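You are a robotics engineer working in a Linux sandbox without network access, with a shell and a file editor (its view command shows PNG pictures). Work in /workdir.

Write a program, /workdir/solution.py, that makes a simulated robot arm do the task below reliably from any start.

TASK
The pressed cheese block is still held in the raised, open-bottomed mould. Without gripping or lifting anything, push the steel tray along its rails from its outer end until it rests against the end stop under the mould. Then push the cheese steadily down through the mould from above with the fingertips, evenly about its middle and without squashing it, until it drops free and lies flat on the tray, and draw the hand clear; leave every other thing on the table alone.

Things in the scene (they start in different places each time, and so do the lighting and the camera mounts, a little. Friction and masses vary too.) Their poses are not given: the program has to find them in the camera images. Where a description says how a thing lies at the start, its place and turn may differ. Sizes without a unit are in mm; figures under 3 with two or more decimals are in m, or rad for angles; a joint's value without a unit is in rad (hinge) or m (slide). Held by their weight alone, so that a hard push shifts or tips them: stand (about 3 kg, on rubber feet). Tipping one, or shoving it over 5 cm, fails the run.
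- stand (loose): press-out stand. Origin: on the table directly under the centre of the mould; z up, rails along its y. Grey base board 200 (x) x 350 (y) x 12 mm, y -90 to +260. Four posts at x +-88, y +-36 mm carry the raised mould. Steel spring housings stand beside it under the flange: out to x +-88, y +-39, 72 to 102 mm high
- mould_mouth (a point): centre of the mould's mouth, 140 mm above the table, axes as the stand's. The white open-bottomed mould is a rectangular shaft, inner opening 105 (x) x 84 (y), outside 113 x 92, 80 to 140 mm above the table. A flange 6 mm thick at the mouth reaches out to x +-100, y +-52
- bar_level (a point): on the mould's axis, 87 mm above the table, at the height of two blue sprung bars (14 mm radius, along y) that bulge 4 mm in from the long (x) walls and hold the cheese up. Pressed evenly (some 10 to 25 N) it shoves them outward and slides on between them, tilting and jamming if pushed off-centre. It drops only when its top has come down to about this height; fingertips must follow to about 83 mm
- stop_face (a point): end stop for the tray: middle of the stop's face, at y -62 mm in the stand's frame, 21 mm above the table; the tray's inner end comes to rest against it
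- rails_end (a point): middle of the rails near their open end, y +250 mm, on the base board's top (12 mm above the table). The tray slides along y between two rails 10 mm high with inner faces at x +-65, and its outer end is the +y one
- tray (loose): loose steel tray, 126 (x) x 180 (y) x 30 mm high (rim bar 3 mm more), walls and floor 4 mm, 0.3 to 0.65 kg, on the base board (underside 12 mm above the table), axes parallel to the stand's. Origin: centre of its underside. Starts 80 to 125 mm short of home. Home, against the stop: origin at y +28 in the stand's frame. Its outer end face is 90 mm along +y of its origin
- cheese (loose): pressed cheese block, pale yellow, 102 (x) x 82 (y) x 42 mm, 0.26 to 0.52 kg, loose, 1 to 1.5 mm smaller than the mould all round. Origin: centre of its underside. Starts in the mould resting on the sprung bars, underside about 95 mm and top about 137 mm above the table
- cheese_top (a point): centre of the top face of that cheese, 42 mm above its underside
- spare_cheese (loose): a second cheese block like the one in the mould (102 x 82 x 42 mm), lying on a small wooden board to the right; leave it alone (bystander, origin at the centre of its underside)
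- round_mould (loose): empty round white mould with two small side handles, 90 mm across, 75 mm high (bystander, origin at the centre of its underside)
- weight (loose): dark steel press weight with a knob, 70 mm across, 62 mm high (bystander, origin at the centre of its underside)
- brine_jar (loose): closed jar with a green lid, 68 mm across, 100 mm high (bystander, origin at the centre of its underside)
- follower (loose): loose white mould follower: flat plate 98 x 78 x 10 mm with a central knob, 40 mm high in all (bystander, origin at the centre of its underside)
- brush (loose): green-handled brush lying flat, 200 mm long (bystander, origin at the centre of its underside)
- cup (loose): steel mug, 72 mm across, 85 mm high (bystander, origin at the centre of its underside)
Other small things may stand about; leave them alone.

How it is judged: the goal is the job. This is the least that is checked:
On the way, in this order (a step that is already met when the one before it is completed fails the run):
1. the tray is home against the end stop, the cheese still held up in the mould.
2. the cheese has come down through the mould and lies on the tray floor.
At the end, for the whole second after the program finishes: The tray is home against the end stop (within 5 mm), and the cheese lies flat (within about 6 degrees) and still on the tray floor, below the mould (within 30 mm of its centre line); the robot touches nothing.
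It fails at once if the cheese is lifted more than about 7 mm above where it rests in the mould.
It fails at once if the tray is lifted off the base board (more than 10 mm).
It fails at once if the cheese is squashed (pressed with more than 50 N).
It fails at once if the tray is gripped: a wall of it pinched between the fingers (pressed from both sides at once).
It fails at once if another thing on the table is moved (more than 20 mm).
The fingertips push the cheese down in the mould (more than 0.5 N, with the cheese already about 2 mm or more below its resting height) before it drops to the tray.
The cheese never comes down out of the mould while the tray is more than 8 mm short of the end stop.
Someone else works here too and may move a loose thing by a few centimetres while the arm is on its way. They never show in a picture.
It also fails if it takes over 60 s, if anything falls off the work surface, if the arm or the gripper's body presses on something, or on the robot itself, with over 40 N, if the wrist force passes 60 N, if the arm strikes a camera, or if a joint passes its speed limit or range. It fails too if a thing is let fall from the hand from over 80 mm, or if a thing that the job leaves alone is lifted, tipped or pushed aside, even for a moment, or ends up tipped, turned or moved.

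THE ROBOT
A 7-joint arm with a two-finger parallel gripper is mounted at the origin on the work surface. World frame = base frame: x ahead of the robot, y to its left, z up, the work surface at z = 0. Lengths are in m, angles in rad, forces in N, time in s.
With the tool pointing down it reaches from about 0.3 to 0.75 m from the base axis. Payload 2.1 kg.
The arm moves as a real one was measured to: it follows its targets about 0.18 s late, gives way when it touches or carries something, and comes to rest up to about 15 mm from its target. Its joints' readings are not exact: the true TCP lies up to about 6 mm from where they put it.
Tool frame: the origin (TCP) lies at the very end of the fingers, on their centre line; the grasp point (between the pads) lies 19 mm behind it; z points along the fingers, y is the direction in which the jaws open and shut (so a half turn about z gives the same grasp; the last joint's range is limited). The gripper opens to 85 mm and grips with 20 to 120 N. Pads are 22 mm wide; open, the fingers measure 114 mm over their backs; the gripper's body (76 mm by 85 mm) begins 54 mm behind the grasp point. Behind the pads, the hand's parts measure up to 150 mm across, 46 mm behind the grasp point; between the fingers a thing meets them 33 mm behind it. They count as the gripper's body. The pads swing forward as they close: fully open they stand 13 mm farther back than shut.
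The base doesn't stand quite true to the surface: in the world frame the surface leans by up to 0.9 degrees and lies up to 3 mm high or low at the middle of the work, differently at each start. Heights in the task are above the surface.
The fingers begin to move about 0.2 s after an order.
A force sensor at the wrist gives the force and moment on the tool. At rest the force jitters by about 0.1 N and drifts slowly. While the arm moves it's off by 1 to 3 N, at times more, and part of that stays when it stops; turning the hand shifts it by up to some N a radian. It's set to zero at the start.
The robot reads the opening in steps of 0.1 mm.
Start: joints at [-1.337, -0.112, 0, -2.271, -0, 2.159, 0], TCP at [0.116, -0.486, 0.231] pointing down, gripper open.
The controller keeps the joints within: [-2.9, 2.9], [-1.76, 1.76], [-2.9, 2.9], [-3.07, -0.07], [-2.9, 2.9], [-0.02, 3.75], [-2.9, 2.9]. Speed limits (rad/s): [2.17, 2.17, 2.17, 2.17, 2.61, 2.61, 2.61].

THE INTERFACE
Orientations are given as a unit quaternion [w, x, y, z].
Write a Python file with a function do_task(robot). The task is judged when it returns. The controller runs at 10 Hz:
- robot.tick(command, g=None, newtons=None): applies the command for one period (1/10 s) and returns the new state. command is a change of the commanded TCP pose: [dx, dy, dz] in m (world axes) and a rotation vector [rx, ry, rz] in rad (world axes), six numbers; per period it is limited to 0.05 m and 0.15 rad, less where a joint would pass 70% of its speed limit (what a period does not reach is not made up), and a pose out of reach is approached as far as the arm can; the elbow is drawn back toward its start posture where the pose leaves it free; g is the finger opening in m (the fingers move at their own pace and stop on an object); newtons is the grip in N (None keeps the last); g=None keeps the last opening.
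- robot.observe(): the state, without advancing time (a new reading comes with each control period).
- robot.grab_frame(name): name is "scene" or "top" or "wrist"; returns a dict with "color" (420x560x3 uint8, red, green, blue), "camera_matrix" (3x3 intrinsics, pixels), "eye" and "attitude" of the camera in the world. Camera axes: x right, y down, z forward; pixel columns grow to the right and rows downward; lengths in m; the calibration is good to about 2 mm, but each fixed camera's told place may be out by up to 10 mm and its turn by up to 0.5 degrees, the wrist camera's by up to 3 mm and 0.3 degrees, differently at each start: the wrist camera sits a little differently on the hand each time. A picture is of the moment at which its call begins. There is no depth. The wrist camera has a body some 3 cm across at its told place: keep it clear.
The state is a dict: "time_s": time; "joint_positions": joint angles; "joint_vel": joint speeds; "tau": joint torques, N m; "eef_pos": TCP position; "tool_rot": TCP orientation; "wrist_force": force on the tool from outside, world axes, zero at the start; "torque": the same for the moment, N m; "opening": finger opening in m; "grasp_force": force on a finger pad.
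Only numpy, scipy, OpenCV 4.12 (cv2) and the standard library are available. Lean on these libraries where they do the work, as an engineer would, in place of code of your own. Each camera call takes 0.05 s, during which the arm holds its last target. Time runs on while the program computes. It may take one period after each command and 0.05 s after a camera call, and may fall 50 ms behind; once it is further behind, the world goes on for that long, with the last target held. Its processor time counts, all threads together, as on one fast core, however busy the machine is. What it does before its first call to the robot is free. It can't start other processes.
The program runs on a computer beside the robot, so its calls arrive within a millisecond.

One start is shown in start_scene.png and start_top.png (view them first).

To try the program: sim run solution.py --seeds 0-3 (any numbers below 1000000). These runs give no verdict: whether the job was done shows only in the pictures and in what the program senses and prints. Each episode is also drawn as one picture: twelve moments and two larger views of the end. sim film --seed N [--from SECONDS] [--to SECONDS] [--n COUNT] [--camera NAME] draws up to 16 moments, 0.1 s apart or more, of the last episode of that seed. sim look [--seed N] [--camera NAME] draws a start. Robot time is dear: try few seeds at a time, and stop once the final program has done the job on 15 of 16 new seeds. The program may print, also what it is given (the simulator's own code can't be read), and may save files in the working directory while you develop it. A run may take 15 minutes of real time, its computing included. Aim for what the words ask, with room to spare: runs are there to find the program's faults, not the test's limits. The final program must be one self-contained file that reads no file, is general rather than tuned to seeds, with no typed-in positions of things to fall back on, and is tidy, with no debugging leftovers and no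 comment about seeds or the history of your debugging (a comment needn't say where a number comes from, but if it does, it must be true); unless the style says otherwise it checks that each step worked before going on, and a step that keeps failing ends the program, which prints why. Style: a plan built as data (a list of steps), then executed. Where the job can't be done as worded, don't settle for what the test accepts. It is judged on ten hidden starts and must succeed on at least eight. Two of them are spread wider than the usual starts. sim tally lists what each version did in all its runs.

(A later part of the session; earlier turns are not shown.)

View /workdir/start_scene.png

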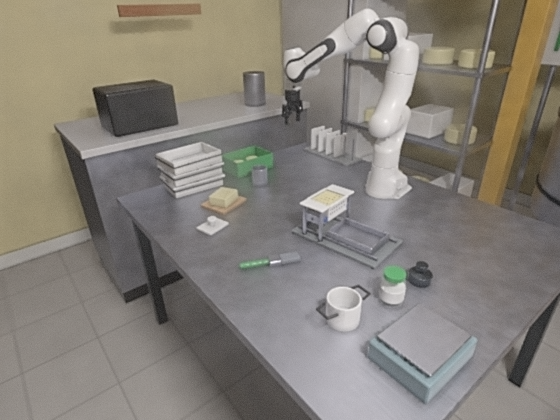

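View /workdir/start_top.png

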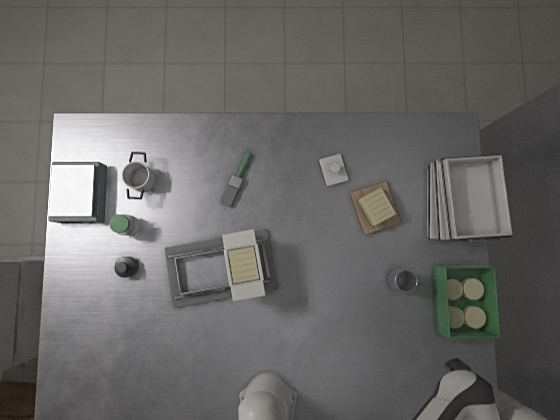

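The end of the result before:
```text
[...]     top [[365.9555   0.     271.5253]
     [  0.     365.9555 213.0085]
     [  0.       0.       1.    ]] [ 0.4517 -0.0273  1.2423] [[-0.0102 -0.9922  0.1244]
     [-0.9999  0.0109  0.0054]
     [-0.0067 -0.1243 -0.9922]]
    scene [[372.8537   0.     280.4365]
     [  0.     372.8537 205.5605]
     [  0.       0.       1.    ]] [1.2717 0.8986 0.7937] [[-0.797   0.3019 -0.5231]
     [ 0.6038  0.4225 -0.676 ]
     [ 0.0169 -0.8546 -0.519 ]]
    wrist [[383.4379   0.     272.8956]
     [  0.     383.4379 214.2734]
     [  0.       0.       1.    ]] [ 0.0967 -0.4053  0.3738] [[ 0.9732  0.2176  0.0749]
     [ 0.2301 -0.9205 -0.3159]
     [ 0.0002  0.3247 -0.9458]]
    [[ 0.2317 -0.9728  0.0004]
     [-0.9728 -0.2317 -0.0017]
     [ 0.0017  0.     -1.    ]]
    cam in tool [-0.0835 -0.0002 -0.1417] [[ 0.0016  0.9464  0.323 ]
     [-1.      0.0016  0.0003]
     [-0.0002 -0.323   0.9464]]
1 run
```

```bash
cd /workdir; cat > ex1.py <<'E'
import numpy as np, pickle, cv2, time
from scipy.spatial.transform import Rotation as R
np.set_printoptions(precision=4,suppress=True,linewidth=200)
def rot(q): return R.from_quat(q,scalar_first=True)
def do_task(robot):
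    s=robot.observe()
    fr=[];log=[]
    def grab(n):
        f=robot.grab_frame(n); f['s']=robot.observe(); f['n']=n; fr.append(f); return f
    f=grab('top')
    def hit(uv,z):
        d=rot(f['attitude']).apply(np.linalg.solve(f['camera_matrix'],[*uv,1])); return f['eye']+d*(z-f['eye'][2])/d[2]
    c=hit((317,268),.14); a=hit((323,236),.14)-hit((311,300),.14); yaw=np.arctan2(a[1],a[0]); print(c,yaw); c[2]=0
    S=R.from_euler('z',yaw)
    P=np.array(s['eef_pos']);Q=[rot(s['tool_rot'])]
    def go(p,r,T,g=None):
        n=int(T*10); d=np.array(p)-P; w=(r*Q[0].inv()).as_rotvec()
        u=np.linspace(0,1,n+1); u=np.diff(u*u*(3-2*u))
        for a in list(u)+[0]*10:
            s=robot.tick(list(d*a)+list(w*a),g=g); P[:]+=d*a; log.append((P.copy(),s))
        Q[0]=r
        print(s['time_s'],'err',s['eef_pos']-P,(rot(s['tool_rot'])*r.inv()).as_rotvec(),s['wrist_force'],s['joint_positions'])
    def D(y): return R.from_euler('z',y)*R.from_euler('x',np.pi)
    r=D(yaw-np.pi/2)
    go([.25,-.40,.33],Q[0],1,g=0)
    for p,T in (([0,.08,.33],2.5),([0,.16,.22],1.5),([0,.25,.12],1.5),([0,.13,.2],1.5),([0,.03,.22],1.5),([0,0,.17],1.5)):
        go(c+S.apply(p),r,T); grab('wrist')
    grab('scene');grab('top')
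    pickle.dump((fr,log),open('d/ex1.pkl','wb'))
E
sim run ex1.py --seeds 0; python3 -c "
import cv2,numpy as np,pickle
fr,log=pickle.load(open('d/ex1.pkl','rb'))
im=[f['color'][...,::-1] for f in fr]
cv2.imwrite('m.png',np.vstack([np.hstack(im[i:i+3]) for i in (0,3,6)]))"
```

View /workdir/m.png

```text
seed 0: ran (19.75 s)
  peaks (forces smoothed over 0.04 s; joint_speed as a share of its limit): {'wrist_N': 1.51, 'joint_speed': 0.27}
  printed:
    [ 0.4234 -0.155   0.14  ] -0.21220416931416464
    2.05 err [-0.0021 -0.0015 -0.003 ] [-0.014   0.0055  0.016 ] [ 0.0631  0.1423 -0.3499] [-1.1509 -0.2834  0.1268 -2.1988  0.0246  1.9285  0.2835]
    5.55 err [-0.0067  0.0028 -0.0019] [0.0113 0.0009 0.0096] [ 1.8629 -0.8892  0.2084] [-0.5121 -0.3876  0.2957 -2.2742  0.1278  1.8958  1.4948]
    8.1 err [0.0001 0.0022 0.0039] [0.0164 0.0073 0.0091] [ 2.2954 -0.454   0.1005] [-0.2009 -0.2286  0.1953 -2.4106  0.0734  2.1773  1.721 ]
    10.65 err [-0.0042  0.0009  0.0005] [0.0136 0.0112 0.007 ] [ 2.0495 -0.7301  0.2828] [ 0.0339  0.019   0.1493 -2.4397  0.0196  2.4499  1.944 ]
    13.2 err [ 0.0088  0.0053 -0.003 ] [ 0.0107  0.001  -0.0265] [ 2.2153 -0.6352  0.2179] [-0.0244 -0.1819 -0.0293 -2.4437  0.007   2.2605  1.7519]
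    15.75 err [ 0.0063  0.0023 -0.0051] [ 0.0055 -0.0016 -0.025 ] [ 2.2859 -0.9394 -0.0273] [-0.1825 -0.2311 -0.0938 -2.4437 -0.0196  2.2137  1.5459]
    18.3 err [0.001  0.0019 0.0031] [ 0.0001  0.0101 -0.0215] [ 2.216  -1.0316 -0.0828] [-0.2762 -0.1633 -0.0686 -2.4911 -0.0196  2.3185  1.474 ]
seed 0 drawn, picture: /workdir/pics/film_2_0.png
1 run
```

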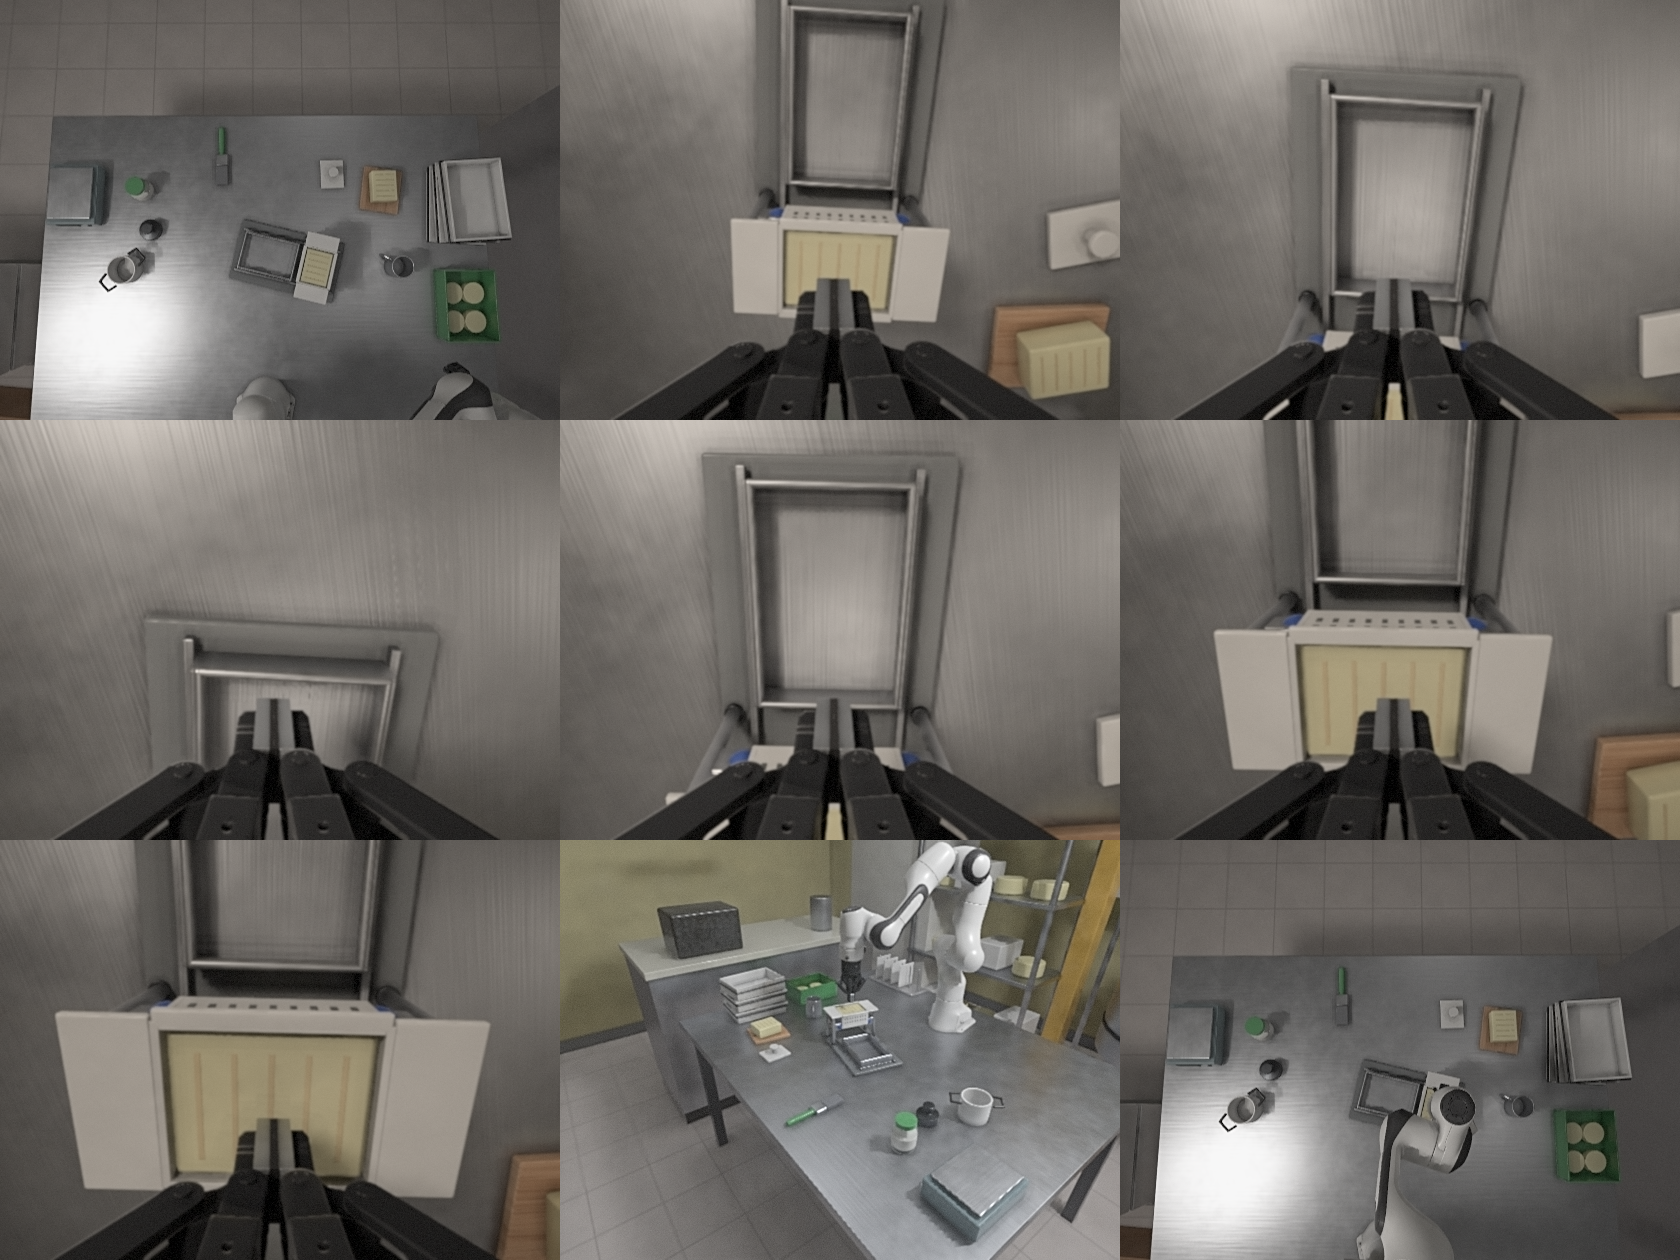

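```bash
cd /workdir; python3 -c "
import cv2,numpy as np,pickle
np.set_printoptions(precision=1,suppress=True,linewidth=200)
fr,log=pickle.load(open('d/ex1.pkl','rb'))
im=[f['color'][...,::-1] for f in fr]
z=lambda a,k:cv2.resize(a,None,fx=k,fy=k,interpolation=cv2.INTER_CUBIC)
cv2.imwrite('m.png',np.vstack([z(im[6][130:400,30:520],3),z(im[3][150:420,30:520],3)]))
for P,s in log[55:130]: print(round(s['time_s'],2),P*1e3,(s['eef_pos']-P)*1e3,s['wrist_force'],s['opening'])
"
```

View /workdir/m.png

```text
5.7 [440.4 -75.8 328.6] [-6.8  1.9 -0.5] [ 1.7 -0.8 -0. ] 0.0
5.8 [441.  -73.  324.7] [-7.1 -0.5  3.2] [ 1.8 -1.   0.1] 0.0
5.9 [442.  -68.7 318.6] [-6.9 -3.3  8.3] [ 1.7 -1.5  0.6] 0.0
6.0 [443.2 -63.1 310.7] [-5.9 -5.9 14. ] [ 2.2 -0.7  0.7] 0.0
6.1 [444.6 -56.5 301.5] [-4.2 -7.9 18.9] [ 2.1 -0.5  0.9] 0.0
6.2 [446.1 -49.3 291.3] [-3.  -9.3 21.9] [ 1.9 -1.   0.9] 0.0
6.3 [447.8 -41.6 280.5] [ -2.5 -10.2  23.1] [ 1.2 -1.5  0.4] 0.0
6.4 [449.5 -33.8 269.5] [ -2.3 -10.8  23.3] [ 1.6 -0.8 -0.2] 0.0
6.5 [451.1 -26.1 258.7] [ -2.4 -11.   23. ] [ 1.  -1.  -0.1] 0.0
6.6 [452.7 -18.9 248.5] [ -2.4 -10.8  22.1] [ 1.6 -1.2 -0.1] 0.0
6.7 [454.1 -12.3 239.3] [ -2.4 -10.2  20.7] [ 2.9 -0.8  0.5] 0.0
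6.8 [455.3  -6.7 231.4] [-2.3 -8.9 18.5] [ 1.6 -0.9 -0.2] 0.0
6.9 [456.2  -2.4 225.3] [-2.  -7.1 15.6] [ 1.5 -0.7  1. ] 0.0
7.0 [456.8   0.4 221.4] [-1.6 -4.6 12. ] [ 1.9 -0.4 -0. ] 0.0
7.1 [457.1   1.4 220. ] [-1.  -1.4  7.6] [ 2.  -0.2  0.1] 0.0
7.2 [457.1   1.4 220. ] [-0.4  1.6  4. ] [ 1.9 -0.3 -0.3] 0.0
7.3 [457.1   1.4 220. ] [-0.1  2.9  2.7] [ 2.1 -0.5 -0.3] 0.0
7.4 [457.1   1.4 220. ] [-0.   2.9  2.7] [ 2.  -0.8  0.2] 0.0
7.5 [457.1   1.4 220. ] [0.  2.5 3. ] [ 2.1 -0.9 -0. ] 0.0
7.6 [457.1   1.4 220. ] [0.1 2.2 3.2] [ 2.1 -0.8 -0. ] 0.0
7.7 [457.1   1.4 220. ] [0.1 2.1 3.4] [ 2.1 -0.7 -0. ] 0.0
7.8 [457.1   1.4 220. ] [0.1 2.1 3.6] [ 2.3 -0.5 -0. ] 0.0
7.9 [457.1   1.4 220. ] [0.1 2.1 3.7] [ 2.1 -0.5 -0. ] 0.0
8.0 [457.1   1.4 220. ] [0.1 2.2 3.8] [ 2.1 -0.6  0. ] 0.0
8.1 [457.1   1.4 220. ] [0.1 2.2 3.9] [ 2.3 -0.5  0.1] 0.0
8.25 [457.3   2.5 218.7] [-0.2  1.1  5.2] [ 2.2 -0.9  0.2] 0.0
8.35 [458.    5.7 215.1] [-0.8 -1.6  8.3] [ 1.8 -1.3  0.6] 0.0
8.45 [459.   10.6 209.6] [-1.5 -4.9 12.3] [ 1.5 -1.1  0.7] 0.0
8.55 [460.4  16.8 202.5] [-2.2 -7.7 15.9] [ 1.9 -1.2  0.2] 0.0
8.65 [462.   24.2 194.1] [-2.8 -9.9 18.6] [ 1.8 -2.1 -0.1] 0.0
8.75 [463.7  32.4 184.8] [ -3.3 -11.8  20.4] [ 2.5 -0.7  0.5] 0.0
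8.85 [465.6  41.  175. ] [ -3.7 -13.3  21.4] [ 1.3 -0.6 -0.3] 0.0
8.95 [467.5  49.8 165. ] [ -3.9 -14.4  21.8] [ 0.7 -1.6 -0.1] 0.0
9.05 [469.3  58.4 155.2] [ -3.9 -14.8  21.5] [ 1.3 -1.5  0.3] 0.0
9.15 [471.1  66.6 145.9] [ -3.9 -14.3  20.7] [ 2.3 -0.8  0.4] 0.0
9.25 [472.7  74.  137.5] [ -3.8 -13.2  19.2] [ 2.1 -0.7  0.2] 0.0
9.35 [474.   80.2 130.4] [ -3.9 -11.6  16.8] [ 2.4 -0.7 -0.2] 0.0
9.45 [475.1  85.1 124.9] [-4.1 -9.6 13.7] [ 2.  -0.5  0.3] 0.0
9.55 [475.8  88.3 121.3] [-4.2 -7.   9.9] [ 2.1 -0.6 -0.5] 0.0
9.65 [476.   89.4 120. ] [-4.3 -3.6  5.5] [ 2.3 -1.1 -0.1] 0.0
9.75 [476.   89.4 120. ] [-4.4 -0.5  2. ] [ 1.9 -0.9 -0.3] 0.0
9.85 [476.   89.4 120. ] [-4.4  1.2  0.6] [ 2.  -0.6  0.1] 0.0
9.95 [476.   89.4 120. ] [-4.4  1.5  0.5] [ 1.9 -0.7  0.2] 0.0
10.05 [476.   89.4 120. ] [-4.3  1.3  0.5] [ 1.8 -0.8  0.1] 0.0
10.15 [476.   89.4 120. ] [-4.2  1.   0.5] [ 2.  -0.7  0.2] 0.0
10.25 [476.   89.4 120. ] [-4.2  0.8  0.5] [ 1.8 -0.8  0.4] 0.0
10.35 [476.   89.4 120. ] [-4.2  0.8  0.5] [ 2.  -0.9  0.2] 0.0
10.45 [476.   89.4 120. ] [-4.2  0.9  0.5] [ 2.  -0.7  0.2] 0.0
10.55 [476.   89.4 120. ] [-4.2  0.9  0.5] [ 2.1 -0.7  0.2] 0.0
10.65 [476.   89.4 120. ] [-4.2  0.9  0.5] [ 2.  -0.7  0.3] 0.0
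10.8 [475.7  87.9 121. ] [-3.9  2.3 -0.6] [ 1.9 -0.7  0.1] 0.0
10.9 [474.8  83.7 123.9] [-2.9  6.1 -3.4] [ 2.1 -0.5  0.2] 0.0
11.0 [473.4  77.2 128.3] [-1.1 10.8 -7.9] [ 2.1 -0.4 -0.3] 0.0
11.1 [471.6  68.8 134. ] [  1.5  15.3 -13.3] [ 1.9 -1.  -0.6] 0.0
11.2 [469.5  59.  140.7] [  5.4  19.4 -17.7] [ 1.6  0.1 -0.8] 0.0
11.3 [467.1  48.1 148.2] [  8.6  22.7 -20.3] [ 1.7 -1.  -0.1] 0.0
11.4 [464.6  36.6 156. ] [ 11.   25.1 -21.1] [ 2.2 -0.9 -0.5] 0.0
11.5 [462.1  24.9 164. ] [ 12.9  26.4 -20.4] [ 2.1 -0.7 -1.5] 0.0
11.6 [459.6  13.4 171.8] [ 14.2  26.4 -19.1] [ 1.7 -0.7  0.2] 0.0
11.7 [457.3   2.5 179.3] [ 14.9  25.2 -17.5] [ 1.9 -1.4  0.4] 0.0
11.8 [455.2  -7.3 186. ] [ 14.8  23.2 -15.9] [ 2.  -0.9  0.3] 0.0
11.9 [453.4 -15.7 191.7] [ 14.2  20.6 -14.1] [ 2.6 -1.4  0.1] 0.0
12.0 [452.  -22.2 196.1] [ 13.4  17.5 -11.8] [ 2.3 -1.6 -0.3] 0.0
12.1 [451.1 -26.4 199. ] [12.2 13.9 -9.2] [ 2.  -1.2 -0.1] 0.0
12.2 [450.7 -27.9 200. ] [10.9  9.6 -6. ] [ 2.1 -1.5  0.7] 0.0
12.3 [450.7 -27.9 200. ] [ 9.9  6.4 -3.4] [ 1.7 -0.9  0. ] 0.0
12.4 [450.7 -27.9 200. ] [ 9.5  5.5 -2.5] [ 1.7 -0.8  0.3] 0.0
12.5 [450.7 -27.9 200. ] [ 9.3  5.5 -2.6] [ 2.1 -0.7  0.2] 0.0
12.6 [450.7 -27.9 200. ] [ 9.   5.5 -2.8] [ 2.3 -0.6  0.3] 0.0
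12.7 [450.7 -27.9 200. ] [ 8.8  5.5 -3. ] [ 2.2 -0.7  0. ] 0.0
12.8 [450.7 -27.9 200. ] [ 8.8  5.5 -3. ] [ 2.1 -0.5  0.2] 0.0
12.9 [450.7 -27.9 200. ] [ 8.8  5.5 -3. ] [ 2.2 -0.5  0.2] 0.0
13.0 [450.7 -27.9 200. ] [ 8.8  5.5 -3. ] [ 2.2 -0.7 -0. ] 0.0
13.1 [450.7 -27.9 200. ] [ 8.8  5.4 -3. ] [ 2.2 -0.6 -0. ] 0.0
13.2 [450.7 -27.9 200. ] [ 8.8  5.3 -3. ] [ 2.2 -0.6  0.2] 0.0
```

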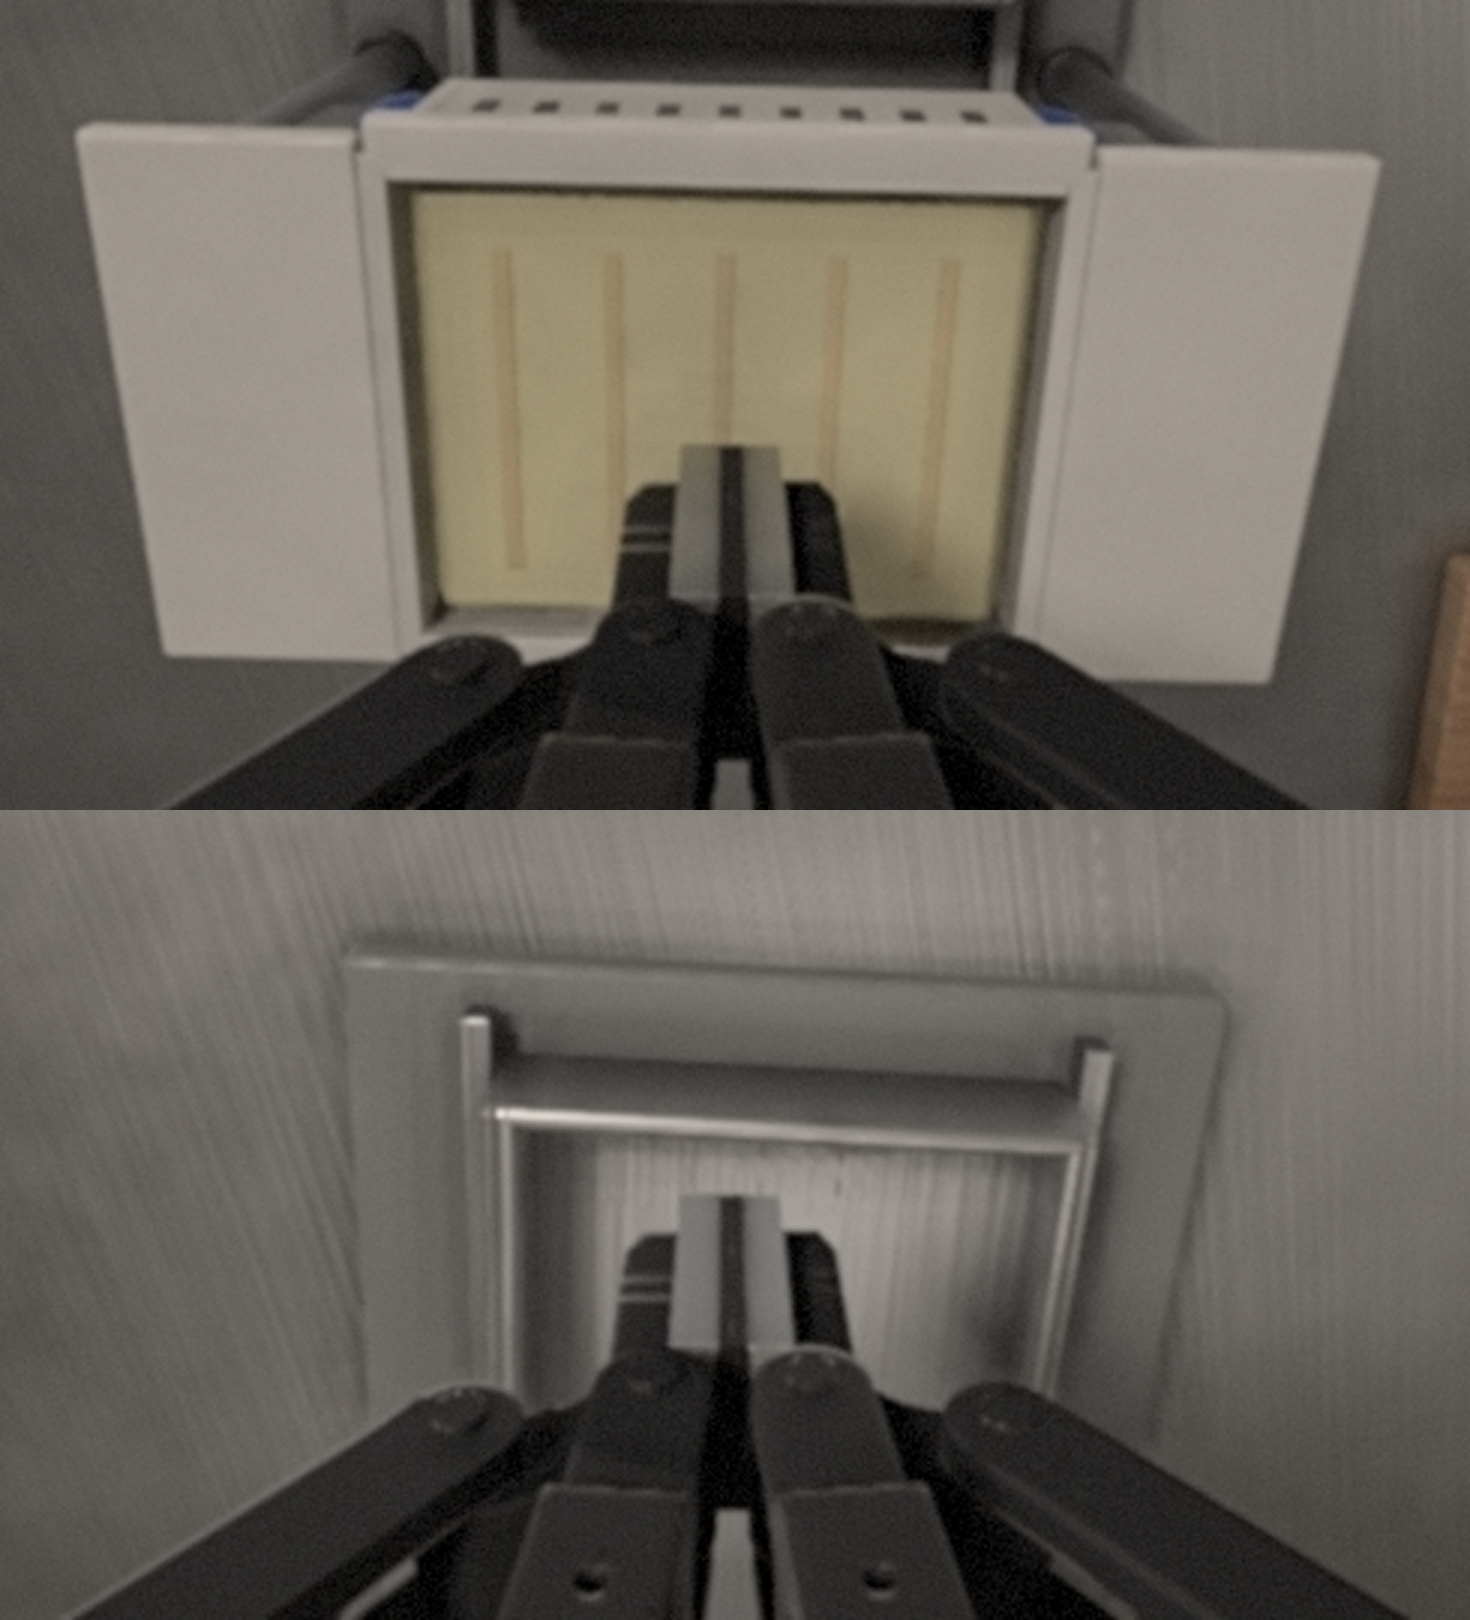

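```bash
cd /workdir; cat > solution.py <<'E'
"""Push the tray home under the mould, then press the cheese out onto it.

The top camera finds the stand roughly; the wrist camera measures it before each
contact; the wrist force ends each push. PLAN, at the bottom, lists the steps.
Lengths are in m. "Stand frame": origin on the table under the mould, rails along y.
"""
from collections import deque, namedtuple

import cv2
import numpy as np
from scipy.ndimage import gaussian_filter1d, map_coordinates
from scipy.optimize import least_squares
from scipy.spatial.transform import Rotation

# Stand, tray and cheese, in the stand frame.
MOUTH_Z = 0.140
MOUTH_X, MOUTH_Y = 0.0525, 0.042
FLANGE_X, FLANGE_Y, FLANGE_THICK = 0.100, 0.052, 0.006
CHEESE_TOP_Z = 0.137
RELEASE_Z = 0.083
RIM_Z = 0.044
RIM_INSET = 0.002                # from the tray's end face to the middle of its rim bar
TRAY_HOME_END = 0.118            # y of the tray's outer end face when it is home
PAD_HALF = 0.011

DT = 0.1
X, Y, Z = np.eye(3)


class StepFailed(Exception):
    """A step did not do what it should; the message says why."""


def rotation(quaternion):
    return Rotation.from_quat(quaternion, scalar_first=True)


class Stand:
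    """The stand's frame in the world."""

    def __init__(self, x, y, z, yaw):
        self.params = np.array([x, y, z, yaw])
        self.origin = self.params[:3]
        self.yaw = yaw
        self.rot = Rotation.from_euler("z", yaw)

    def world(self, points):
        return self.origin + self.rot.apply(points)

    def local(self, points):
        return self.rot.inv().apply(points - self.origin)

    def hand_rot(self):
        """Fingers down, jaws along the mould's long side, camera on the tray's side."""
        return Rotation.from_euler("xz", [np.pi, self.yaw - np.pi / 2])


# ---------------------------------------------------------------- vision

class View:
    """A picture with its camera."""

    def __init__(self, frame):
        self.color = frame["color"]
        self.K = np.asarray(frame["camera_matrix"])
        self.eye = np.asarray(frame["eye"])
        self.R = rotation(frame["attitude"]).as_matrix()
        rgb = cv2.GaussianBlur(self.color.astype(np.float32), (0, 0), 0.7)
        self.grey = rgb.mean(axis=2)
        hue, saturation, value = cv2.split(cv2.cvtColor(rgb, cv2.COLOR_RGB2HSV))
        self.yellow = ((hue > 40) & (hue < 75) & (saturation > 0.17) & (value > 45)).astype(np.float32)

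    def project(self, points):
        p = (points - self.eye) @ self.R @ self.K.T
        return p[..., :2] / p[..., 2:]

    def sample(self, image, pixels):
        """Values of the image at the pixels; NaN outside the picture."""
        return map_coordinates(image, [pixels[..., 1], pixels[..., 0]], order=1, cval=np.nan)

    def plan_view(self, image, frame, z, half, cell):
        """The image as a map of the plane z of a frame, 2 * half + 1 cells square, rows along y."""
        corner = frame.world([-half * cell, -half * cell, z]) - self.eye
        axes = np.column_stack([frame.rot.apply(X * cell), frame.rot.apply(Y * cell), corner])
        return cv2.warpPerspective(image, self.K @ self.R.T @ axes, (2 * half + 1,) * 2,
                                   flags=cv2.INTER_LINEAR | cv2.WARP_INVERSE_MAP)


def search_mould(view, centre, radius, yaws):
    """The best match near centre to a yellow block between two bright flange wings."""
    cell = 0.003
    half = int((radius + FLANGE_X) / cell)
    brightness = np.log(view.grey + 10)

    def mean(image, width, height, x=0.0, y=0.0):
        size = (2 * round(width / cell / 2) + 1, 2 * round(height / cell / 2) + 1)
        return np.roll(cv2.blur(image, size), (-round(y / cell), -round(x / cell)), axis=(0, 1))

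    best_score, best = -np.inf, None
    for yaw in yaws:
        frame = Stand(*centre, yaw)
        yellow = view.plan_view(view.yellow, frame, MOUTH_Z, half, cell)
        bright = view.plan_view(brightness, frame, MOUTH_Z, half, cell)
        cheese = 2 * mean(yellow, 0.096, 0.078) - 2 * mean(yellow, 0.150, 0.120)
        wings = [mean(bright, 0.036, 0.096, x) - mean(bright, 0.036, 0.012, x, y)
                 for x in (-0.078, 0.078) for y in (-0.063, 0.063)]
        contrast = np.mean(np.clip(wings, -0.6, 0.6), axis=0) / 0.6
        score = np.maximum(cheese, 0) * contrast
        _, top, _, (col, row) = cv2.minMaxLoc(score)
        if top > best_score:
            best_score = top
            best = Stand(*frame.world([(col - half) * cell, (row - half) * cell, 0]), yaw)
    return best, best_score


def face_the_rails(view, stand):
    """The mould looks the same after a half turn: take the turn that has the rails along +y."""
    x, y = np.meshgrid(np.arange(-0.110, 0.110, 0.002), np.arange(0.120, 0.240, 0.004))
    strip = np.column_stack([x.ravel(), y.ravel(), np.full(x.size, 0.025)])

    def stripes(candidate):
        patch = view.sample(view.grey, view.project(candidate.world(strip))).reshape(x.shape)
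        return np.abs(np.diff(np.median(np.nan_to_num(patch), axis=0))).sum()

    return max((stand, Stand(*stand.origin, stand.yaw - np.copysign(np.pi, stand.yaw))), key=stripes)


def mould_edges():
    """Points on the edges of the flange and the mouth, and the direction off the white at each."""
    lines = []
    for s in (-1, 1):
        lines += [([s * FLANGE_X, -0.046, MOUTH_Z], [s * FLANGE_X, 0.046, MOUTH_Z], s * X),
                  ([s * 0.062, -FLANGE_Y, MOUTH_Z], [s * 0.095, -FLANGE_Y, MOUTH_Z], -Y),
                  ([s * 0.062, FLANGE_Y, MOUTH_Z - FLANGE_THICK],
                   [s * 0.095, FLANGE_Y, MOUTH_Z - FLANGE_THICK], Y),
                  ([s * MOUTH_X, -0.036, MOUTH_Z], [s * MOUTH_X, 0.036, MOUTH_Z], -s * X),
                  ([s * 0.005, MOUTH_Y, MOUTH_Z], [s * 0.047, MOUTH_Y, MOUTH_Z], -Y)]
    count = 14
    return (np.vstack([np.linspace(a, b, count) for a, b, _ in lines]),
            np.repeat([out for _, _, out in lines], count, axis=0))


def fit_mould(view, stand):
    """Fit the stand's pose to the mould's edges; also returns the share of edge points that agree."""
    points, outward = mould_edges()
    for reach in (0.008, 0.005, 0.003, 0.002):
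        offsets = np.linspace(-reach, reach, 41)
        probes = points[:, None] + offsets[:, None] * outward[:, None]
        pixels = view.project(stand.world(probes.reshape(-1, 3))).reshape(len(points), -1, 2)
        profile = view.sample(view.grey, pixels)
        fall = np.nan_to_num(-np.gradient(profile, offsets * 1000, axis=1))
        peak = fall.argmax(axis=1)
        seen = (fall.max(axis=1) > 3) & (peak > 0) & (peak < len(offsets) - 1)
        if seen.sum() < 20:
            return stand, 0.0
        found = pixels[np.arange(len(points)), peak][seen]
        normal = (pixels[:, -1] - pixels[:, 0])[seen]
        along = view.project(stand.world(points + 0.001 * np.cross(Z, outward))) - pixels[:, len(offsets) // 2]
        normal = along[seen, ::-1] * [1, -1] / np.linalg.norm(along[seen], axis=1, keepdims=True)

        def misfit(params):
            return ((view.project(Stand(*params).world(points[seen])) - found) * normal).sum(axis=1)

        fit = least_squares(misfit, stand.params, loss="cauchy", f_scale=reach * 250, x_scale=0.01)
        stand = Stand(*fit.x)
    return stand, np.sum(np.abs(fit.fun) < 1.0) / len(points)


def find_tray_end(view, stand):
    """The y of the tray's outer end face, from the bright line of its rim bar, and the line's contrast."""
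    cell = 0.0005
    ys = np.arange(0.095, 0.295, cell)
    x, y = np.meshgrid(np.linspace(-0.050, 0.050, 41), ys)
    points = np.column_stack([x.ravel(), y.ravel(), np.full(x.size, RIM_Z)])
    patch = view.sample(view.grey, view.project(stand.world(points))).reshape(x.shape)
    profile = gaussian_filter1d(np.log(patch + 10).mean(axis=1), 0.0007 / cell)
    side = round(0.004 / cell)
    ridge = np.nan_to_num(profile[side:-side] - np.maximum(profile[:-2 * side], profile[2 * side:]))
    return ys[side + ridge.argmax()] + RIM_INSET, ridge.max()
E
cat > t1.py <<'E'
import pickle,time,cv2,numpy as np
from solution import *
np.set_printoptions(precision=4,suppress=True,linewidth=200)
fr,log=pickle.load(open('d/ex1.pkl','rb'))
t=time.process_time()
v=View(fr[0]); st,sc=search_mould(v,[.5,0,0],.4,np.radians(np.arange(-90,90,5))); st=face_the_rails(v,st); print(st.params,sc,time.process_time()-t)
for i in range(1,7):
  f=dict(fr[0]) ; v=View(fr[i]); t=time.process_time()
  s,sc=search_mould(v,st.origin,.08,st.yaw+np.radians(np.arange(-20,21,2.5))); s2,q=fit_mould(v,s)
  print(i,s.params,sc,s2.params,q,find_tray_end(v,s2),time.process_time()-t)
  if q>.5: good=s2
  print('   tray',find_tray_end(v,good))
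for i in range(1,7):
  f=dict(fr[0]); f['color']=cv2.imread(f'pics/look_{i}.png')[...,::-1].copy(); v=View(f)
  s,sc=search_mould(v,[.5,0,0],.4,np.radians(np.arange(-90,90,5))); s=face_the_rails(v,s); print(s.params,sc,v.project(s.world([0,0,.14])))
E
python3 t1.py
```

```text
[ 0.4275 -0.1545  0.     -0.2618] 1.0515105724334717 0.7070200659999999
1 [ 0.4181 -0.1551  0.     -0.2618] 0.7607414722442627 [ 0.4202 -0.1578  0.002  -0.2567] 0.6285714285714286 (np.float64(0.24150000000000013), np.float32(0.32444143)) 0.14364121699999988
   tray (np.float64(0.24150000000000013), np.float32(0.32444143))
2 [ 0.4155 -0.0985  0.     -0.6109] 0.01037607342004776 [ 0.4154 -0.0909  0.0067 -0.6144] 0.11428571428571428 (np.float64(0.1920000000000001), np.float32(0.011010647)) 0.1550010310000003
   tray (np.float64(0.24100000000000013), np.float32(0.40522146))
3 [ 0.1768 -0.1987  0.     -0.6109] 0.0 [ 0.1768 -0.1987  0.     -0.6109] 0.0 (np.float64(0.101), np.float32(0.0)) 0.061467680999999885
   tray (np.float64(0.23900000000000013), np.float32(0.38399553))
4 [ 0.4204 -0.1019  0.     -0.6109] 0.01206431444734335 [ 0.4171 -0.1086 -0.0054 -0.5649] 0.10714285714285714 (np.float64(0.2065000000000001), np.float32(0.020627022)) 0.1665214989999999
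   tray (np.float64(0.24100000000000013), np.float32(0.39443302))
5 [ 0.4181 -0.1555  0.     -0.2182] 0.652275025844574 [ 0.4208 -0.1584  0.0027 -0.2553] 0.6285714285714286 (np.float64(0.11500000000000002), np.float32(0.005168438)) 0.11021474700000011
   tray (np.float64(0.11500000000000002), np.float32(0.005168438))
6 [ 0.4173 -0.158   0.     -0.2618] 0.713965892791748 [ 0.4213 -0.1589  0.0029 -0.2579] 0.6142857142857143 (np.float64(0.11450000000000002), np.float32(0.0014615059)) 0.08973724500000024
   tray (np.float64(0.11450000000000002), np.float32(0.0014615059))
[ 0.4275 -0.1545  0.     -0.2618] 1.0515105724334717 [316.8004 266.5814]
[0.4499 0.0363 0.     0.2618] 1.0315852165222168 [252.7415 259.6684]
[ 0.5843 -0.1375  0.     -0.2618] 0.988900899887085 [309.8651 214.4048]
[ 0.5406 -0.0507  0.      0.0873] 0.9012833833694458 [281.4163 229.0951]
[ 0.5706  0.0149  0.     -0.0873] 1.0187181234359741 [259.6398 219.448 ]
[ 0.6315 -0.0808  0.     -0.0873] 0.948932945728302 [290.8886 199.2479]
```

```bash
cd /workdir; cat > t2.py <<'E'
import pickle,time,cv2,numpy as np
from solution import *
np.set_printoptions(precision=1,suppress=True,linewidth=200)
fr,log=pickle.load(open('d/ex1.pkl','rb'))
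for i in (1,5,6):
  v=View(fr[i]); s,q=fit_mould(v,Stand(.42,-.158,0,-.257))
  P,O=mould_edges(); off=np.linspace(-.004,.004,81)
  pr=v.sample(v.grey,v.project(s.world((P[:,None]+off[:,None]*O[:,None]).reshape(-1,3)))).reshape(len(P),-1)
  g=-np.gradient(pr,off*1e3,axis=1); print(i); print(np.c_[(off[g.argmax(1)]*1e3).reshape(-1,14),np.median(g.max(1).reshape(-1,14),1)])
im=cv2.resize(fr[6]['color'][...,::-1],None,fx=3,fy=3,interpolation=cv2.INTER_CUBIC)
for p in v.project(s.world(P)): cv2.circle(im,tuple(np.round(p*3+1).astype(int)),2,(0,0,255),-1)
cv2.imwrite('m.png',im[400:1150,100:1550])
E
python3 t2.py
```

View /workdir/m.png

```text
1
[[ 0.3 -0.6  0.8  0.6 -0.3 -0.5  0.9  0.7 -0.1 -0.4  1.   0.1 -0.1  0.3 23.9]
 [-4.  -4.  -4.  -4.  -4.  -3.7 -3.6 -3.4 -4.  -4.  -4.  -4.  -4.  -3.7 20. ]
 [-0.5 -0.7 -1.8 -2.9 -3.  -3.2 -3.3 -3.4 -3.6 -4.  -3.8 -4.  -4.  -3.3 22.5]
 [ 1.   0.  -0.1  0.8  0.8  0.   0.  -0.1  0.5  0.4  0.4 -0.3 -0.4  0.2 32.8]
 [ 0.   0.1 -0.7  0.2  0.4 -0.1  0.  -0.8  0.1 -0.4 -0.2 -0.1  0.1  1.  21.9]
 [-0.4  0.3  0.3  0.3  0.3  0.2  0.2  0.1  0.1  0.  -0.1 -0.2 -0.3 -0.1 25. ]
 [-3.5 -3.6 -3.5 -3.6 -2.9 -4.  -4.  -4.  -3.4 -3.6 -3.4 -3.6 -2.8 -3.  22.9]
 [-4.  -3.5 -4.  -3.3 -3.1 -3.  -3.6 -4.  -4.  -4.  -4.  -4.  -4.  -3.9 32.3]
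 [ 0.   0.2  0.1  0.4 -0.1  0.5  0.1  0.  -0.4 -0.1 -0.2  0.1  0.  -0.3 27.3]
 [ 0.1 -0.1  0.1 -0.1 -0.3  0.2  0.1 -0.8  0.  -0.2 -0.3  0.2 -0.7  0.1 17.1]]
5
[[-0.3  0.2  0.  -0.6  0.2  0.  -0.6  0.1 -0.4  0.2 -0.4  0.2 -0.4  0.2 38.2]
 [-4.  -4.  -3.  -4.  -4.  -3.7 -4.  -4.  -4.  -4.  -4.  -4.  -3.4 -4.  30.7]
 [-4.  -4.  -1.5 -1.6 -3.5 -4.  -4.  -4.  -3.7 -3.7 -3.8 -4.  -3.8 -3.9 35.9]
 [ 0.  -0.3  0.3 -0.3  0.  -0.3  0.1 -0.2  0.4 -0.2 -0.4 -0.1 -0.3  0.3 45.1]
 [-0.1 -0.1  0.   0.   0.1  0.1  0.2 -0.4 -0.4 -0.3 -0.2  0.1 -0.1 -0.1 36.7]
 [-0.7  0.1 -0.6  0.2 -0.1 -0.2 -0.2  0.1  0.   0.   0.2 -0.2 -0.4  0.1 37. ]
 [-3.5 -2.4 -0.8 -0.4 -0.1 -1.  -0.2  0.3 -4.  -4.  -3.1 -3.1 -3.7 -3.7  7. ]
 [-3.9 -3.8 -3.8 -3.7 -4.  -3.6 -4.  -4.  -4.  -3.5 -4.  -4.  -4.  -4.  40.6]
 [-0.2 -0.1  0.   0.1 -0.2 -0.1  0.  -0.2 -0.1 -0.2 -0.1 -0.3 -0.4 -0.3 36.1]
 [-0.3  0.3  0.2  0.2  0.1  0.1  0.   0.   0.2 -0.2 -0.2 -0.3  0.3  0.3 41.2]]
6
[[-0.2 -0.1  0.   0.   0.   0.   0.  -0.3 -0.4  0.2 -0.1 -0.3  0.2  0.  46.2]
 [-4.  -4.  -4.  -4.  -3.7 -4.  -3.5 -3.8 -4.  -4.  -4.  -4.  -3.7 -4.  35.9]
 [-3.5 -3.5 -3.1 -3.4 -3.7 -3.5 -3.4 -3.6 -3.5 -3.5 -3.6 -3.6 -3.7 -3.5 44.8]
 [-0.2 -0.4  0.2 -0.1 -0.1 -0.4  0.2  0.1 -0.2 -0.1 -0.4 -0.5 -0.6  0.  50.4]
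 [ 0.2 -0.2 -0.1  0.   0.   0.1 -0.3 -0.2 -0.1  0.   0.2  0.1  0.4  0.  69.1]
 [-0.3 -0.2 -0.1 -0.1 -0.1 -0.1 -0.1  0.2 -0.3 -0.1  0.   0.   0.  -0.1 40.2]
 [-0.2 -3.2 -4.  -3.4 -3.4 -4.  -4.  -4.  -4.  -3.8 -4.  -3.7 -3.4 -3.8 32.6]
 [-3.5 -3.5 -3.2 -3.2 -3.3 -3.7 -3.6 -3.4 -3.3 -3.4 -3.4 -3.5 -3.6 -3.7 40. ]
 [ 0.1  0.1 -0.3 -0.3 -0.2 -0.1 -0.2 -0.4 -0.3 -0.4 -0.2 -0.4 -0.4 -0.5 37.5]
 [-0.1 -0.1  0.   0.2  0.3  0.  -0.1  0.1 -0.2  0.4  0.1  0.  -0.1 -0.1 72.5]]
```

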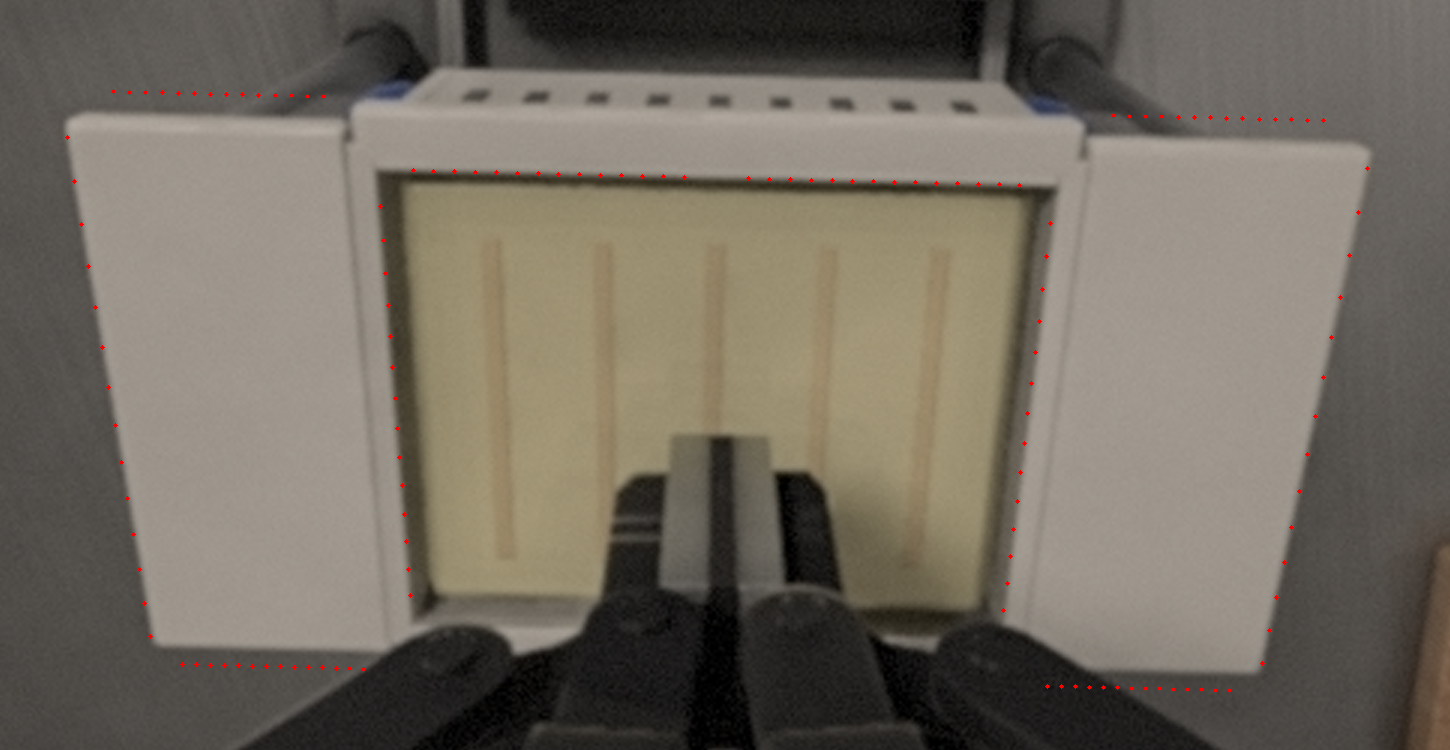

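```bash
cd /workdir; python3 - <<'E'
s=open('solution.py').read()
s=s.replace("FLANGE_X, FLANGE_Y, FLANGE_THICK = 0.100, 0.052, 0.006","WING_X, WING_Y = 0.100, 0.048     # the two side wings of the flange")
s=s.replace("""[s * 0.062, FLANGE_Y, MOUTH_Z - FLANGE_THICK],
                   [s * 0.095, FLANGE_Y, MOUTH_Z - FLANGE_THICK], Y""","[s * 0.062, FLANGE_Y, MOUTH_Z - 0.004], [s * 0.095, FLANGE_Y, MOUTH_Z - 0.004], Y")
s=s.replace("FLANGE_","WING_").replace("-0.046, MOUTH_Z","-0.043, MOUTH_Z").replace(" 0.046, MOUTH_Z"," 0.043, MOUTH_Z")
s=s.replace("0.036, 0.096, x","0.036, 0.090, x").replace("(-0.063, 0.063)","(-0.060, 0.060)")
s=s.replace("        normal = (pixels[:, -1] - pixels[:, 0])[seen]\n","")
s+='''

# ---------------------------------------------------------------- motion

class Arm:
    """Follows a goal pose; an integral term takes out the arm's droop and friction."""

    GAIN = 0.2
    MAX_TRIM = 0.03

    def __init__(self, robot):
        self.robot = robot
        self.state = robot.observe()
        self.goal, self.goal_rot = self.pos, self.rot
        self.sent, self.sent_rot = self.pos, self.rot
        self.trim, self.trim_rot = np.zeros(3), np.zeros(3)
        self.recent = deque([(self.goal, self.goal_rot)] * 3, maxlen=3)   # spans the arm's lag

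    @property
    def pos(self):
        return np.array(self.state["eef_pos"])

    @property
    def rot(self):
        return rotation(self.state["tool_rot"])

    @property
    def force(self):
        return np.array(self.state["wrist_force"])

    def tick(self, goal=None, goal_rot=None, yielding=None):
        """One period toward the goal, fingers shut. The arm is left to give way along `yielding`."""
        self.goal = self.goal if goal is None else goal
        self.goal_rot = self.goal_rot if goal_rot is None else goal_rot
        target = self.goal + self.trim
        target_rot = Rotation.from_rotvec(self.trim_rot) * self.goal_rot
        command = np.r_[target - self.sent, (target_rot * self.sent_rot.inv()).as_rotvec()]
        self.state = self.robot.tick(command.tolist(), g=0.0, newtons=20)
        self.sent, self.sent_rot = target, target_rot

        self.recent.append((self.goal, self.goal_rot))
        due, due_rot = self.recent[0]
        error = due - self.pos
        if yielding is not None:
            error -= yielding * (error @ yielding)
        self.trim = np.clip(self.trim + self.GAIN * error, -self.MAX_TRIM, self.MAX_TRIM)
        self.trim_rot = np.clip(self.trim_rot + self.GAIN * (due_rot * self.rot.inv()).as_rotvec(), -0.08, 0.08)

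    def move(self, goal, goal_rot=None, speed=0.25, guard=12.0):
        """A smooth straight move; backs off and fails if the force changes by more than `guard`."""
        start, start_rot, rest = self.goal, self.goal_rot, self.force
        turn = np.zeros(3) if goal_rot is None else (goal_rot * start_rot.inv()).as_rotvec()
        duration = max(np.linalg.norm(goal - start) / speed, np.linalg.norm(turn) / 0.7, 0.5)
        for u in np.linspace(0, 1, int(np.ceil(duration / DT)) + 1)[1:]:
            share = u * u * (3 - 2 * u)
            self.tick(start + share * (goal - start), Rotation.from_rotvec(share * turn) * start_rot)
            self.check_free(rest, guard)

    def check_free(self, rest, guard):
        push = self.force - rest
        if np.linalg.norm(push) > guard:
            self.tick(self.pos + 0.005 * push / np.linalg.norm(push))
            raise StepFailed(f"the hand met something ({np.linalg.norm(push):.0f} N)")

    def settle(self, tolerance=0.002, patience=1.5):
        """Wait until the hand is at rest at its goal, or for `patience` seconds."""
        for count in range(round(patience / DT)):
            before = self.pos
            self.tick()
            if (count >= 2 and np.linalg.norm(self.pos - self.goal) < tolerance
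                    and np.linalg.norm(self.pos - before) < 0.0006):
                return

    def unload(self):
        """Drop the stretch built up in a push."""
        self.goal = self.pos
        self.recent.extend([(self.goal, self.goal_rot)] * 3)

    def look(self, camera):
        return View(self.robot.grab_frame(camera))


# ---------------------------------------------------------------- steps

class Job:
    """The arm, and what is known of the scene."""

    def __init__(self, robot):
        self.arm = Arm(robot)
        self.stand = None
        self.tray_end = None

    def go(self, point, **how):
        self.arm.move(self.stand.world(point), self.stand.hand_rot(), **how)

    def here(self):
        return self.stand.local(self.arm.pos)


def find_stand(job):
    view = job.arm.look("top")
    stand, score = search_mould(view, [0.5, 0, 0], 0.4, np.radians(np.arange(-90, 90, 6)))
    if score < 0.3:
        raise StepFailed("the top camera shows no mould with a cheese in it")
    job.stand = face_the_rails(view, stand)


def measure_stand(job):
    view = job.arm.look("wrist")
    rough, _ = search_mould(view, job.stand.origin, 0.09, job.stand.yaw + np.radians(np.arange(-24, 25, 3)))
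    stand, agreement = fit_mould(view, rough)
    print("measure", stand.params, agreement, find_tray_end(view, stand))
    if agreement < 0.5:
        raise StepFailed("the wrist camera cannot make out the mould")
    job.stand = stand
    return view


def survey(job):
    job.go([0, 0.12, 0.34])
    job.arm.settle(0.01)
    view = measure_stand(job)
    job.tray_end, contrast = find_tray_end(view, job.stand)


def get_behind_tray(job):
    y = job.tray_end + PAD_HALF + 0.02
    job.go([0, y, 0.08], speed=0.2)
    job.arm.settle(0.003)
    print("tray", find_tray_end(job.arm.look("wrist"), job.stand))
    job.go([0, y, 0.028], speed=0.04, guard=6)
    job.arm.settle()


def push_tray(job):
    arm, ahead = job.arm, job.stand.rot.apply(-Y)
    rest = arm.force
    for _ in range(120):
        left = job.here()[1] - PAD_HALF - TRAY_HOME_END
        load = (rest - arm.force) @ ahead
        if load > 10 or left < -0.012:
            break
        arm.tick(arm.goal + ahead * DT * np.clip(left * 1.5, 0.012, 0.05), yielding=ahead)
    print("tray stop", left, load)
    arm.unload()
    job.go([0, job.here()[1] + 0.02, 0.03], speed=0.04, guard=30)


def check_tray(job):
    job.go([0, 0.14, 0.2], speed=0.2)
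    job.go([0, 0.02, 0.25], speed=0.2)
    job.arm.settle(0.005)
    measure_stand(job)


def aim(job):
    job.go([0, 0, 0.165], speed=0.1)
    job.arm.settle()
    measure_stand(job)
    job.go([0, 0, 0.15], speed=0.03)
    job.arm.settle(0.001)


def press(job):
    arm = job.arm
    rest = arm.force
    for _ in range(120):
        load = (arm.force - rest)[2]
        if load > 35 or job.here()[2] < RELEASE_Z:
            break
        arm.tick(arm.goal - Z * DT * 0.015, yielding=Z)
    print("press", job.here(), load)
    arm.unload()
    arm.settle()


def withdraw(job):
    job.go([0, 0, 0.17], speed=0.07, guard=30)
    job.go([0, 0.02, 0.25], speed=0.15)
    job.arm.settle(0.005)
    job.arm.look("wrist")
    job.go([0, 0.12, 0.25], speed=0.15)
    job.arm.settle(0.005)
    job.arm.look("wrist")


def do_task(robot):
    job = Job(robot)
    for step in (find_stand, survey, get_behind_tray, push_tray, check_tray, aim, press, withdraw):
        step(job)
'''
open('solution.py','w').write(s)
E
cat > tail.py <<'E'

# ---- dev wrapper
import pickle as _p
_do=do_task
class _R:
    def __init__(s,r): s.r=r; s.log=[]; s.fr=[]
    def observe(s): return s.r.observe()
    def tick(s,c,g=None,newtons=None):
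        st=s.r.tick(c,g=g,newtons=newtons); j=_J[0]
        s.log.append(dict(st,goal=j.arm.goal.copy(),trim=j.arm.trim.copy(),stand=None if j.stand is None else j.stand.params.copy())); return st
    def grab_frame(s,n):
        f=s.r.grab_frame(n); j=_J[0]; s.fr.append(dict(f,n=n,s=s.r.observe(),stand=None if j.stand is None else j.stand.params.copy())); return f
_J=[None]; _init=Job.__init__
def _i(s,r): _J[0]=s; _init(s,r)
Job.__init__=_i
def do_task(robot):
    import time
    np.set_printoptions(precision=4,suppress=True,linewidth=200)
    r=_R(robot)
    try: _do(r)
    finally:
        name='d/run_%d.pkl'%(int(r.fr[0]['color'].astype(int).sum())%100000); print(name)
        _p.dump((r.fr,r.log),open(name,'wb'))
E
cat > show.py <<'E'
import sys,pickle,cv2,numpy as np
from solution import *
np.set_printoptions(precision=1,suppress=True,linewidth=200)
fr,log=pickle.load(open(sys.argv[1],'rb'))
im=[f['color'][...,::-1] for f in fr]
while len(im)%3: im.append(im[0]*0)
cv2.imwrite('m.png',np.vstack([np.hstack(im[i:i+3]) for i in range(0,len(im),3)]))
a,b,k=map(float,sys.argv[2:5])
for l in [l for l in log if a<=l['time_s']<=b][::int(k)]:
    s=Stand(*l['stand']); f=lambda v:' '.join('%6.1f'%x for x in v)
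    print('%5.1f'%l['time_s'],'pos',f(s.local(l['eef_pos'])*1e3),'goal',f(s.local(l['goal'])*1e3),'trim',f(s.rot.inv().apply(l['trim'])*1e3),'F',f(s.rot.inv().apply(l['wrist_force'])),'rot',f(np.degrees(s.rot.inv().apply((rotation(l['tool_rot'])*s.hand_rot().inv()).as_rotvec()))),'%.1f'%(l['opening']*1e3))
E
cat solution.py tail.py > dev.py; sim run dev.py --seeds 0
```

```text
seed 0: ran (30.46 s, 0.31 s of it while the program computed)
  peaks (forces smoothed over 0.04 s; joint_speed as a share of its limit): {'wrist_N': 10.86, 'joint_speed': 0.37}
  printed:
    measure [ 0.4196 -0.1572  0.0022 -0.2552] 0.9071428571428571 (np.float64(0.24150000000000013), np.float32(0.38993502))
    tray (np.float64(0.23800000000000013), np.float32(0.21671534))
    tray stop 0.000936692178031176 10.743736144636099
    measure [ 0.4211 -0.158   0.0023 -0.2582] 0.8214285714285714 (np.float64(0.12000000000000002), np.float32(0.46620417))
    measure [ 0.4214 -0.1587  0.0031 -0.2577] 0.7142857142857143 (np.float64(0.12000000000000002), np.float32(0.45449162))
    press [0.0001 0.0001 0.0824] 0.5025119650883839
    d/run_3458.pkl
seed 0 drawn, picture: /workdir/pics/film_3_0.png
1 run
```

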